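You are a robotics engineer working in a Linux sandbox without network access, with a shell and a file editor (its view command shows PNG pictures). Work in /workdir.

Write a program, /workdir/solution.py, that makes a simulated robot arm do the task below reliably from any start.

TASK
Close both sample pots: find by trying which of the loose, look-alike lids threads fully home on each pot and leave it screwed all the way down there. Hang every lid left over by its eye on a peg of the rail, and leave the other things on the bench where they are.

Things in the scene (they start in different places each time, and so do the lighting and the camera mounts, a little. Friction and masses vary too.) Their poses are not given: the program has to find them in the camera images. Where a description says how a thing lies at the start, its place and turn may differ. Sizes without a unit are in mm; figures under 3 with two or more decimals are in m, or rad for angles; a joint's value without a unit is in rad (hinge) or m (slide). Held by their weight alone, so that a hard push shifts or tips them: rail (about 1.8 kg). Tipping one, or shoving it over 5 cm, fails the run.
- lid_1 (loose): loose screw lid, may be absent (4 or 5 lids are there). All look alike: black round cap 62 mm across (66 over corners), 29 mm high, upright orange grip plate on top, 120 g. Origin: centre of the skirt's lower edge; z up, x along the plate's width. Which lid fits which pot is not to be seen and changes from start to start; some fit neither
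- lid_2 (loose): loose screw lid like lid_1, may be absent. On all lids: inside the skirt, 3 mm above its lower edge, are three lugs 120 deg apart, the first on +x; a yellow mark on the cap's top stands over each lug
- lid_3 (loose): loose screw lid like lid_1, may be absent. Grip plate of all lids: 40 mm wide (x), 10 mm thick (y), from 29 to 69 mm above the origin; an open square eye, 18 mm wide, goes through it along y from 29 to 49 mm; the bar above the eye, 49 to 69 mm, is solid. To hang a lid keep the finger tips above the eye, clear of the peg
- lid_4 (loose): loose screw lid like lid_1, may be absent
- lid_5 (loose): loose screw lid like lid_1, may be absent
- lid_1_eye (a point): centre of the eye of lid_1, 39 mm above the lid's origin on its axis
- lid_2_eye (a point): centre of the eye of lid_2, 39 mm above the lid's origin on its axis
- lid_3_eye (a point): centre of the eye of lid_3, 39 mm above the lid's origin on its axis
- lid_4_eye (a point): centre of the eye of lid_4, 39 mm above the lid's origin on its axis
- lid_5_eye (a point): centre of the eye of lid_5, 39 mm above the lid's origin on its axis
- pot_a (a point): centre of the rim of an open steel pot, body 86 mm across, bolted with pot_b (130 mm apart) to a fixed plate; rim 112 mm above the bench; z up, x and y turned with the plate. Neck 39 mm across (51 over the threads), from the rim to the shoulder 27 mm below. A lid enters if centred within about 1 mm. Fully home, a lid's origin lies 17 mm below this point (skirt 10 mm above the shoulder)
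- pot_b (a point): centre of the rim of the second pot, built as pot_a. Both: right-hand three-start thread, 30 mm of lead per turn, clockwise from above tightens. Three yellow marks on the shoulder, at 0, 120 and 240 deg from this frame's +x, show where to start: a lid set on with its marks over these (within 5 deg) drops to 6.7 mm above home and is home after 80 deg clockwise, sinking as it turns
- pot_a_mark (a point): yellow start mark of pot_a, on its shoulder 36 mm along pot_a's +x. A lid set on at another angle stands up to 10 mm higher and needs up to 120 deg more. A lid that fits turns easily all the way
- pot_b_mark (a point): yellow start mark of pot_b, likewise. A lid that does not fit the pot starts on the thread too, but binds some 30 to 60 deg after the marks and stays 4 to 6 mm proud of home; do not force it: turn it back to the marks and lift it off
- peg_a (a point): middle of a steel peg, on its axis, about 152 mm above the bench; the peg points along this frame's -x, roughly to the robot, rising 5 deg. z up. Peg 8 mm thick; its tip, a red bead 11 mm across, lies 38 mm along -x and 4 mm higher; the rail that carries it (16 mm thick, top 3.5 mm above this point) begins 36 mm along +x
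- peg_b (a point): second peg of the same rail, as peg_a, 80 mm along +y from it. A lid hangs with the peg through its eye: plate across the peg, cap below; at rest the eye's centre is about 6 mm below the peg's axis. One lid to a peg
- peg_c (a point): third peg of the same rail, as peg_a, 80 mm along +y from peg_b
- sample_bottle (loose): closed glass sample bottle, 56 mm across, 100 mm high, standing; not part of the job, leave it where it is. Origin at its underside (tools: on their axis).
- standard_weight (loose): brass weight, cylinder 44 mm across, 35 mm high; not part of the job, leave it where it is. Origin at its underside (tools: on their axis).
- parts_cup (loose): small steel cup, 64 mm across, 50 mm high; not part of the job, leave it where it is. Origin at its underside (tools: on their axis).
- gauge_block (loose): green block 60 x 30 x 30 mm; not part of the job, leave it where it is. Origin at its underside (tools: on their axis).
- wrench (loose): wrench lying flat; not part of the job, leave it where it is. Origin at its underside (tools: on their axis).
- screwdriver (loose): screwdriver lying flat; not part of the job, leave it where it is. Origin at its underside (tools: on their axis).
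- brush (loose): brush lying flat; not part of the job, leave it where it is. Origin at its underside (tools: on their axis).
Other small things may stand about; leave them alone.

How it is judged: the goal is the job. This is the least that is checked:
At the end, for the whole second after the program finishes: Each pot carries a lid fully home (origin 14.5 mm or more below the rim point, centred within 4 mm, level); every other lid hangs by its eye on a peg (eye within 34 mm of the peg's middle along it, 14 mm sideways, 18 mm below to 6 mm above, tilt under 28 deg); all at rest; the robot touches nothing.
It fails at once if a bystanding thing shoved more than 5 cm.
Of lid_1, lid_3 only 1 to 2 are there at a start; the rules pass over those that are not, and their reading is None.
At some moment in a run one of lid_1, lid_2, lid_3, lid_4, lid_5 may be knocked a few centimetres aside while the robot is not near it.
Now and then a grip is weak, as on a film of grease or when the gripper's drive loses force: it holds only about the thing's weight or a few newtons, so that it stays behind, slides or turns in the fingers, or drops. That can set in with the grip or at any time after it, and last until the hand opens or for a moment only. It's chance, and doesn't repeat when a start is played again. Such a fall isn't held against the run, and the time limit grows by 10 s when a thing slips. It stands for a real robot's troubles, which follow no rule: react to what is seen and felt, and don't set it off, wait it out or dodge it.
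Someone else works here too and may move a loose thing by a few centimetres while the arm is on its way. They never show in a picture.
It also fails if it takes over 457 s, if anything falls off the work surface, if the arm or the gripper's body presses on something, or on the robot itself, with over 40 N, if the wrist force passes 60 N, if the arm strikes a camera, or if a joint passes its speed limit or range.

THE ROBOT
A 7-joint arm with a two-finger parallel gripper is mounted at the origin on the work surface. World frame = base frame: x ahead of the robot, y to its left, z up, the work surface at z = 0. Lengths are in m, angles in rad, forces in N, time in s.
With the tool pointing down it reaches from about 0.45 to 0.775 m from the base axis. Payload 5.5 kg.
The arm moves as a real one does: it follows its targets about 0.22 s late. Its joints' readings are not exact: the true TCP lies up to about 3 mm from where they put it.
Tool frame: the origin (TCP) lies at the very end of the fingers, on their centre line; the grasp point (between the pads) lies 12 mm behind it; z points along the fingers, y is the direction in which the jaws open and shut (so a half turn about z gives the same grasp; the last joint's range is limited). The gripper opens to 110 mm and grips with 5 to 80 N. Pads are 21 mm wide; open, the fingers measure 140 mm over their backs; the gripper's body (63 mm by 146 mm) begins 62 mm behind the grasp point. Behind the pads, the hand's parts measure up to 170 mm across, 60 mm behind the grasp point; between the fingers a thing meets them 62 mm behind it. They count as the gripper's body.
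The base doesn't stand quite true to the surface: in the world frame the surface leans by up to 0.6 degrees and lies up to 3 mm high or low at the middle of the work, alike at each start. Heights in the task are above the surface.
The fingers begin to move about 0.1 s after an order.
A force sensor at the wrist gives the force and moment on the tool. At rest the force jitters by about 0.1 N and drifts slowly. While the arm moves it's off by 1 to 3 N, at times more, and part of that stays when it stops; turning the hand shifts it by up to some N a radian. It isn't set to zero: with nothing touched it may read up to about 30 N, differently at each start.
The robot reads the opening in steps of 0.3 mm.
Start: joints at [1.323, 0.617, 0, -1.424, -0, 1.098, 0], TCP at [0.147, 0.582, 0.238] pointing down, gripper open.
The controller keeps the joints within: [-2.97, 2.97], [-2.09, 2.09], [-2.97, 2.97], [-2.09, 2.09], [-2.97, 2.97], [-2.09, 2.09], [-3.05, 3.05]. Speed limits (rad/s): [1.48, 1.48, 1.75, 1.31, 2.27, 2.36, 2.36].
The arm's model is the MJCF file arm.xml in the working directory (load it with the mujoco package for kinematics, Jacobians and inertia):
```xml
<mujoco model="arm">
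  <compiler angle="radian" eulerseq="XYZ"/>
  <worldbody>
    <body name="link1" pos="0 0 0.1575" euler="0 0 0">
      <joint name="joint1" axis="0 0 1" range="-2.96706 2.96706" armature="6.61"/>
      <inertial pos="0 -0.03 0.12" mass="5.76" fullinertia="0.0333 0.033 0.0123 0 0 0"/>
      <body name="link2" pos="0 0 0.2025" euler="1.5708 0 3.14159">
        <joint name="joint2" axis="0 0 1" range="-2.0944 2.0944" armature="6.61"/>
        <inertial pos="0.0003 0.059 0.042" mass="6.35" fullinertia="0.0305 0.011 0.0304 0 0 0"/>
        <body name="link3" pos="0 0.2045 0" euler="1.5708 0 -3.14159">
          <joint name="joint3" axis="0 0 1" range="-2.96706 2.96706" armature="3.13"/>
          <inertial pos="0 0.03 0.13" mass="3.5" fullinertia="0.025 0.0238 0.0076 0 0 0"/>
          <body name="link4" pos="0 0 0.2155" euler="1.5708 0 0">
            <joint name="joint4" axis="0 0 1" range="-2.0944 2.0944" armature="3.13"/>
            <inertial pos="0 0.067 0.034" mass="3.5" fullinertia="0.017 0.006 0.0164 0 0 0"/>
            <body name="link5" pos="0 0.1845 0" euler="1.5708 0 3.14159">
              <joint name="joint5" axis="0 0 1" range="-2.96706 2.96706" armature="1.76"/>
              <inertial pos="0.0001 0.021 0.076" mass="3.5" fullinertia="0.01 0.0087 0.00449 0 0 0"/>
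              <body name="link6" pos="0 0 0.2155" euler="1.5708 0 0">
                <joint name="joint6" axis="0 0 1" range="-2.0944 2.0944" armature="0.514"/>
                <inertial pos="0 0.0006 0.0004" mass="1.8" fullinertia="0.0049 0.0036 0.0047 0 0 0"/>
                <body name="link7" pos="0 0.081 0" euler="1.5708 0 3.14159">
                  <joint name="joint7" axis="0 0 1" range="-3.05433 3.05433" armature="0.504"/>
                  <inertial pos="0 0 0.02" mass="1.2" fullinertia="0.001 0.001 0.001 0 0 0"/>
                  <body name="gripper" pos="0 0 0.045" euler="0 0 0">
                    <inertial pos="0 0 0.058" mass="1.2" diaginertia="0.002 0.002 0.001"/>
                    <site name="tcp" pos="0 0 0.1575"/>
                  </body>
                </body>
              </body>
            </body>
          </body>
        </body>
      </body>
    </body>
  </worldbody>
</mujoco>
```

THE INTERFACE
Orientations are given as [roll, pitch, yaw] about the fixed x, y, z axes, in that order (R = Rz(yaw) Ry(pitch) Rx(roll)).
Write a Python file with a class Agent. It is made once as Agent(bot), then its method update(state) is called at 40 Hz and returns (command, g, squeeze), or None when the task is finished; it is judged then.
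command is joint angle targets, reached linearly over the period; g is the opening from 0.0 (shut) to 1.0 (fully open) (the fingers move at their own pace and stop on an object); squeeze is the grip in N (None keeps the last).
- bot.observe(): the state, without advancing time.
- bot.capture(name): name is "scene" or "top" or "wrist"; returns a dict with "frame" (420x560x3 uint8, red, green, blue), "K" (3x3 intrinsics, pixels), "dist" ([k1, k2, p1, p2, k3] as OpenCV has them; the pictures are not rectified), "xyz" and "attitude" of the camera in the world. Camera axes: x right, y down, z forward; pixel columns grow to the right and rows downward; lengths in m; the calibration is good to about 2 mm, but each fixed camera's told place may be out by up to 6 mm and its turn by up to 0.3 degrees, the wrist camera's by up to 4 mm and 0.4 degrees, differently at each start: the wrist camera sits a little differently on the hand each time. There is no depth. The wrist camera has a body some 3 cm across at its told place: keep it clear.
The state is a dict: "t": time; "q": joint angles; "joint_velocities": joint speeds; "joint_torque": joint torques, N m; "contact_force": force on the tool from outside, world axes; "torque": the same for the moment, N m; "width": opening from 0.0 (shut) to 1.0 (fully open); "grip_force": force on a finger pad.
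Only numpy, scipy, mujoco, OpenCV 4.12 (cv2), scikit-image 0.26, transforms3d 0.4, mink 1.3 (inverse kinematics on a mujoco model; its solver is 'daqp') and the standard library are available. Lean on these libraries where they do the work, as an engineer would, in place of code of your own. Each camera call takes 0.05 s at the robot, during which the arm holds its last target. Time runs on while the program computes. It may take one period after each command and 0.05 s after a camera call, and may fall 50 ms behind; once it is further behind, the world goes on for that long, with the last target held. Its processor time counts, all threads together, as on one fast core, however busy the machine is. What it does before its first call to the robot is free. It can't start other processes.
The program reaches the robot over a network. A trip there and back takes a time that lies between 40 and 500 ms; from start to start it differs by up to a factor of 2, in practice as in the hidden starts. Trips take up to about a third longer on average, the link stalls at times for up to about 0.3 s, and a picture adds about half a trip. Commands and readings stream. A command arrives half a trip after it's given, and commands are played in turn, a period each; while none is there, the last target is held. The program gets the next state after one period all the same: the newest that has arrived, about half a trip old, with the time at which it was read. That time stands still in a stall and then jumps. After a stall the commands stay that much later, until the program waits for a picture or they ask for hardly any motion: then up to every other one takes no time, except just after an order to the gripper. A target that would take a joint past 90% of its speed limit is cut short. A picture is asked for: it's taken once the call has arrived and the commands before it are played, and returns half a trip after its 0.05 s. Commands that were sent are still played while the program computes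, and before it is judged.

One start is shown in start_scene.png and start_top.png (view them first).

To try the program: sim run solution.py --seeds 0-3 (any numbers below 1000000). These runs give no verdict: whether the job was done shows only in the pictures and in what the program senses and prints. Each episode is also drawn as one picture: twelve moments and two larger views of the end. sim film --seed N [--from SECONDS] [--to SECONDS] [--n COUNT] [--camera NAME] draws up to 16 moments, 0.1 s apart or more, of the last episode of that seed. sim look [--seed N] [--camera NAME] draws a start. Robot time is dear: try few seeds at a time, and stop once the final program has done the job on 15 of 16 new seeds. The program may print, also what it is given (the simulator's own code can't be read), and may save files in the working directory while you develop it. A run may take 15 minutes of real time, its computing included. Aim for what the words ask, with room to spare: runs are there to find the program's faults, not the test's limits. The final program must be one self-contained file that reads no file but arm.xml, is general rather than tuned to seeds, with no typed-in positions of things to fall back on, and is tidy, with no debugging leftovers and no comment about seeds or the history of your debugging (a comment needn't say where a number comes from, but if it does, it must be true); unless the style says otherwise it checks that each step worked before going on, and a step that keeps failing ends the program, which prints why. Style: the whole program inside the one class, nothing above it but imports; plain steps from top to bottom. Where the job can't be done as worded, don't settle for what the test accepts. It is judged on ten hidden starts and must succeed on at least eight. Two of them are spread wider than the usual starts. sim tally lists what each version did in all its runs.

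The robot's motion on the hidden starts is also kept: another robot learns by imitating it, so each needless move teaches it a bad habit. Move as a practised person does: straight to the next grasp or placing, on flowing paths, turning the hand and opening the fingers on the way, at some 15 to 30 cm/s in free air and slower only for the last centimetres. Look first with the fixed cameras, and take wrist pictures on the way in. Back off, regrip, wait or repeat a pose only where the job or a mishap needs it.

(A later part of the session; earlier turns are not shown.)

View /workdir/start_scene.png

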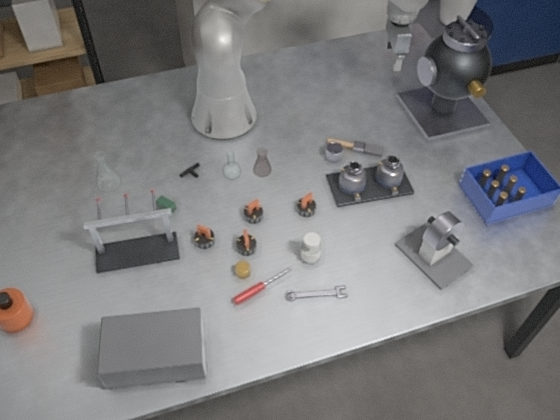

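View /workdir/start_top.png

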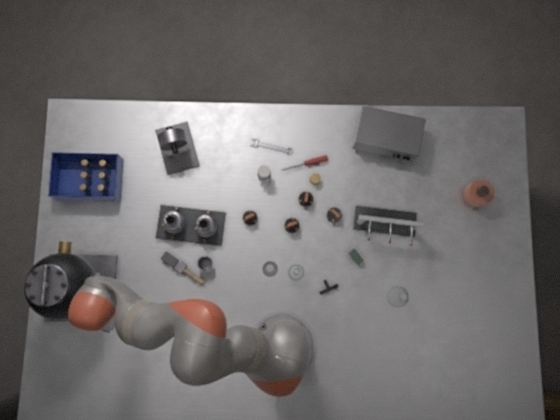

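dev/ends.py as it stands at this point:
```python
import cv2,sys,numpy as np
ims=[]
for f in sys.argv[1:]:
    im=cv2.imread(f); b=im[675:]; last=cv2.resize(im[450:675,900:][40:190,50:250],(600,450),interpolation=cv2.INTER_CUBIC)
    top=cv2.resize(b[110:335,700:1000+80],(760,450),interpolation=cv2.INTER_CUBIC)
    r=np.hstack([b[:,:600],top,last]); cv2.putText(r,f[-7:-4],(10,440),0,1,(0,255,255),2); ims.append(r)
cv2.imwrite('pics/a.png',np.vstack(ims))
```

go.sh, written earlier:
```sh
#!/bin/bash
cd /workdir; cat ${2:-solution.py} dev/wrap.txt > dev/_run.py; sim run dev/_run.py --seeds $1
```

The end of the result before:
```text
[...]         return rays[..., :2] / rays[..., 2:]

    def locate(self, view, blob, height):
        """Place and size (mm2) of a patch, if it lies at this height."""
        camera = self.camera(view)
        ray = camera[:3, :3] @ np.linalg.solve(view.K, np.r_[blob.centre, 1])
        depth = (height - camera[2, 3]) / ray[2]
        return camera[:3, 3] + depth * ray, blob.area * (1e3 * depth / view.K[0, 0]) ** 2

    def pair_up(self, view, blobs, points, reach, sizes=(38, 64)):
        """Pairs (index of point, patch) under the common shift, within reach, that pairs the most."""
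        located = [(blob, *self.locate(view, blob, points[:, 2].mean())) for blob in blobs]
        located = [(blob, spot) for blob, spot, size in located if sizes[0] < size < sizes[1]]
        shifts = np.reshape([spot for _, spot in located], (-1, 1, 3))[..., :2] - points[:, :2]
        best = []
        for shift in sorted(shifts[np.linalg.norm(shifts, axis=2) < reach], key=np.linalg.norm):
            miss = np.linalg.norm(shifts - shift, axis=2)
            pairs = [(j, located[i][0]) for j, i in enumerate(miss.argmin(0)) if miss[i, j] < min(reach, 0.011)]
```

```bash
cd /workdir && sim run solution.py --seeds 104-107 | tee dev/o.txt; python dev/ends.py $(grep -o '/workdir/pics/film[^ ]*' dev/o.txt)
```

View /workdir/pics/a.png

```text
seed 104: ran (127.33 s, 0.88 s of it while the program computed)
  peaks (forces smoothed over 0.04 s; joint_speed as a share of its limit): {'wrist_N': 26.56, 'joint_speed': 0.73}; upsets: ['lid_1 knocked at 41.6 s']
  printed:
    109 s: the lid slipped out of the fingers
    Done: both pots are closed and the other lids hang on the rail.
seed 105: ran (107.5 s, 1.3 s of it while the program computed)
  peaks (forces smoothed over 0.04 s; joint_speed as a share of its limit): {'wrist_N': 21.95, 'joint_speed': 0.74}; upsets: ['lid_2 was moved 29 mm at 5.8 s', 'lid_3 knocked at 43.3 s']
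  printed:
    8 s: the hand can't get at the lid
    48 s: the lid slipped out of the fingers
    78 s: the lid slipped out of the fingers
    101 s: the hand can't get at the lid
    102 s: the hand can't get at the lid
    103 s: the hand can't get at the lid
    104 s: the hand can't get at the lid
    105 s: the hand can't get at the lid
    106 s: the hand can't get at the lid
    Stopped: one lid keeps going wrong: the hand can't get at the lid
seed 106: ran (120.56 s, 0.98 s of it while the program computed)
  peaks (forces smoothed over 0.04 s; joint_speed as a share of its limit): {'wrist_N': 30.39, 'joint_speed': 0.8}; upsets: ['lid_2 knocked at 48.6 s']
  printed:
    Done: both pots are closed and the other lids hang on the rail.
seed 107: ran (102.23 s, 0.87 s of it while the program computed)
  peaks (forces smoothed over 0.04 s; joint_speed as a share of its limit): {'wrist_N': 29.57, 'joint_speed': 0.67}; upsets: ['lid_3 knocked at 54.8 s']
  printed:
    Done: both pots are closed and the other lids hang on the rail.
seed 104 drawn, picture: /workdir/pics/film_75_104.png
seed 105 drawn, picture: /workdir/pics/film_75_105.png
seed 106 drawn, picture: /workdir/pics/film_75_106.png
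seed 107 drawn, picture: /workdir/pics/film_75_107.png
4 run
```

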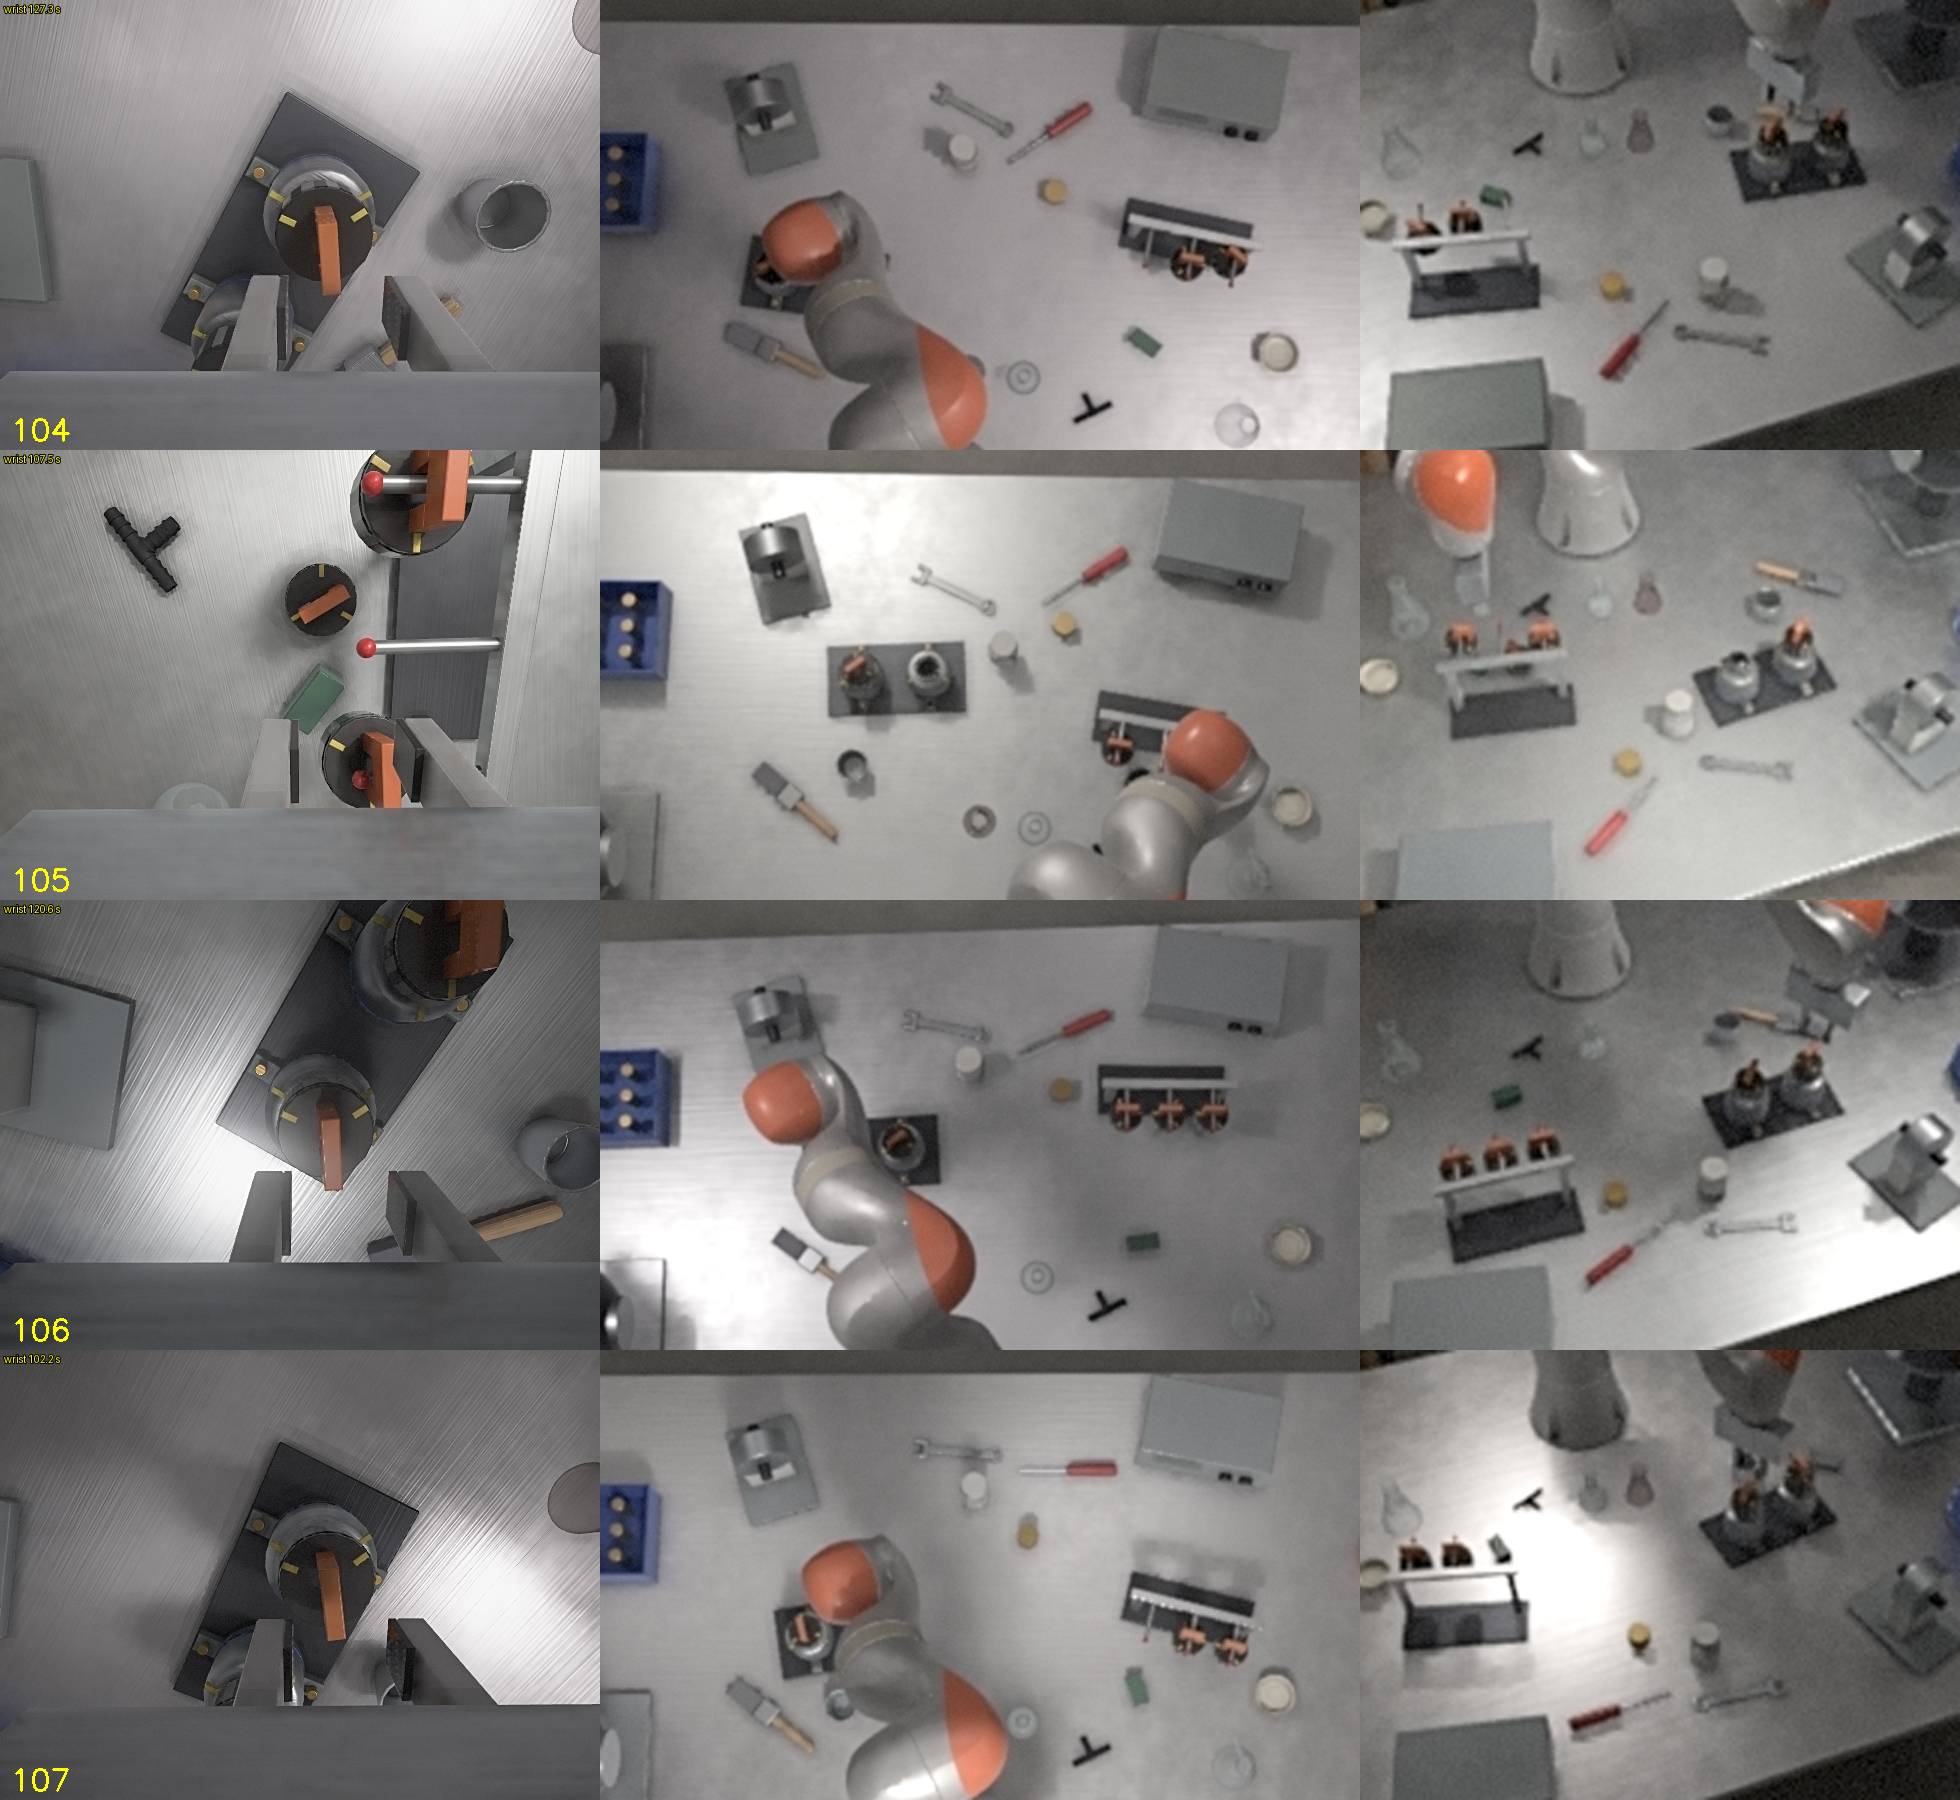

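```bash
cd /workdir && cat > dev/first.txt <<'E'

_Plain0 = Agent
class Agent(_Plain0):
    def let_go(s, lid):
        print('lid', s.unframe(lid.frame), 'in rail', s.unframe(np.linalg.inv(s.rail) @ lid.frame), 'rail', s.unframe(s.rail))
        raise s.Failed('enough'); yield
E
dev/go.sh 105 dev/first.txt
```

```text
seed 105: ran (9.23 s, 1.02 s of it while the program computed)
  peaks (forces smoothed over 0.04 s; joint_speed as a share of its limit): {'wrist_N': 2.14, 'joint_speed': 0.43}; upsets: ['lid_2 was moved 29 mm at 5.9 s']
  printed:
    /workdir/data/run_1799224244.22_1fbc.pks
    8 s: the hand can't get at the lid
    lid [ 0.3739 -0.2576 -0.0009 -0.0001  0.     -2.7733] in rail [-0.0549  0.0163 -0.1512 -0.0001  0.     -2.6157] rail [ 0.4255 -0.2823  0.1502  0.      0.     -0.1577]
    Stopped: enough
seed 105 drawn, picture: /workdir/pics/film_76_105.png
1 run
```

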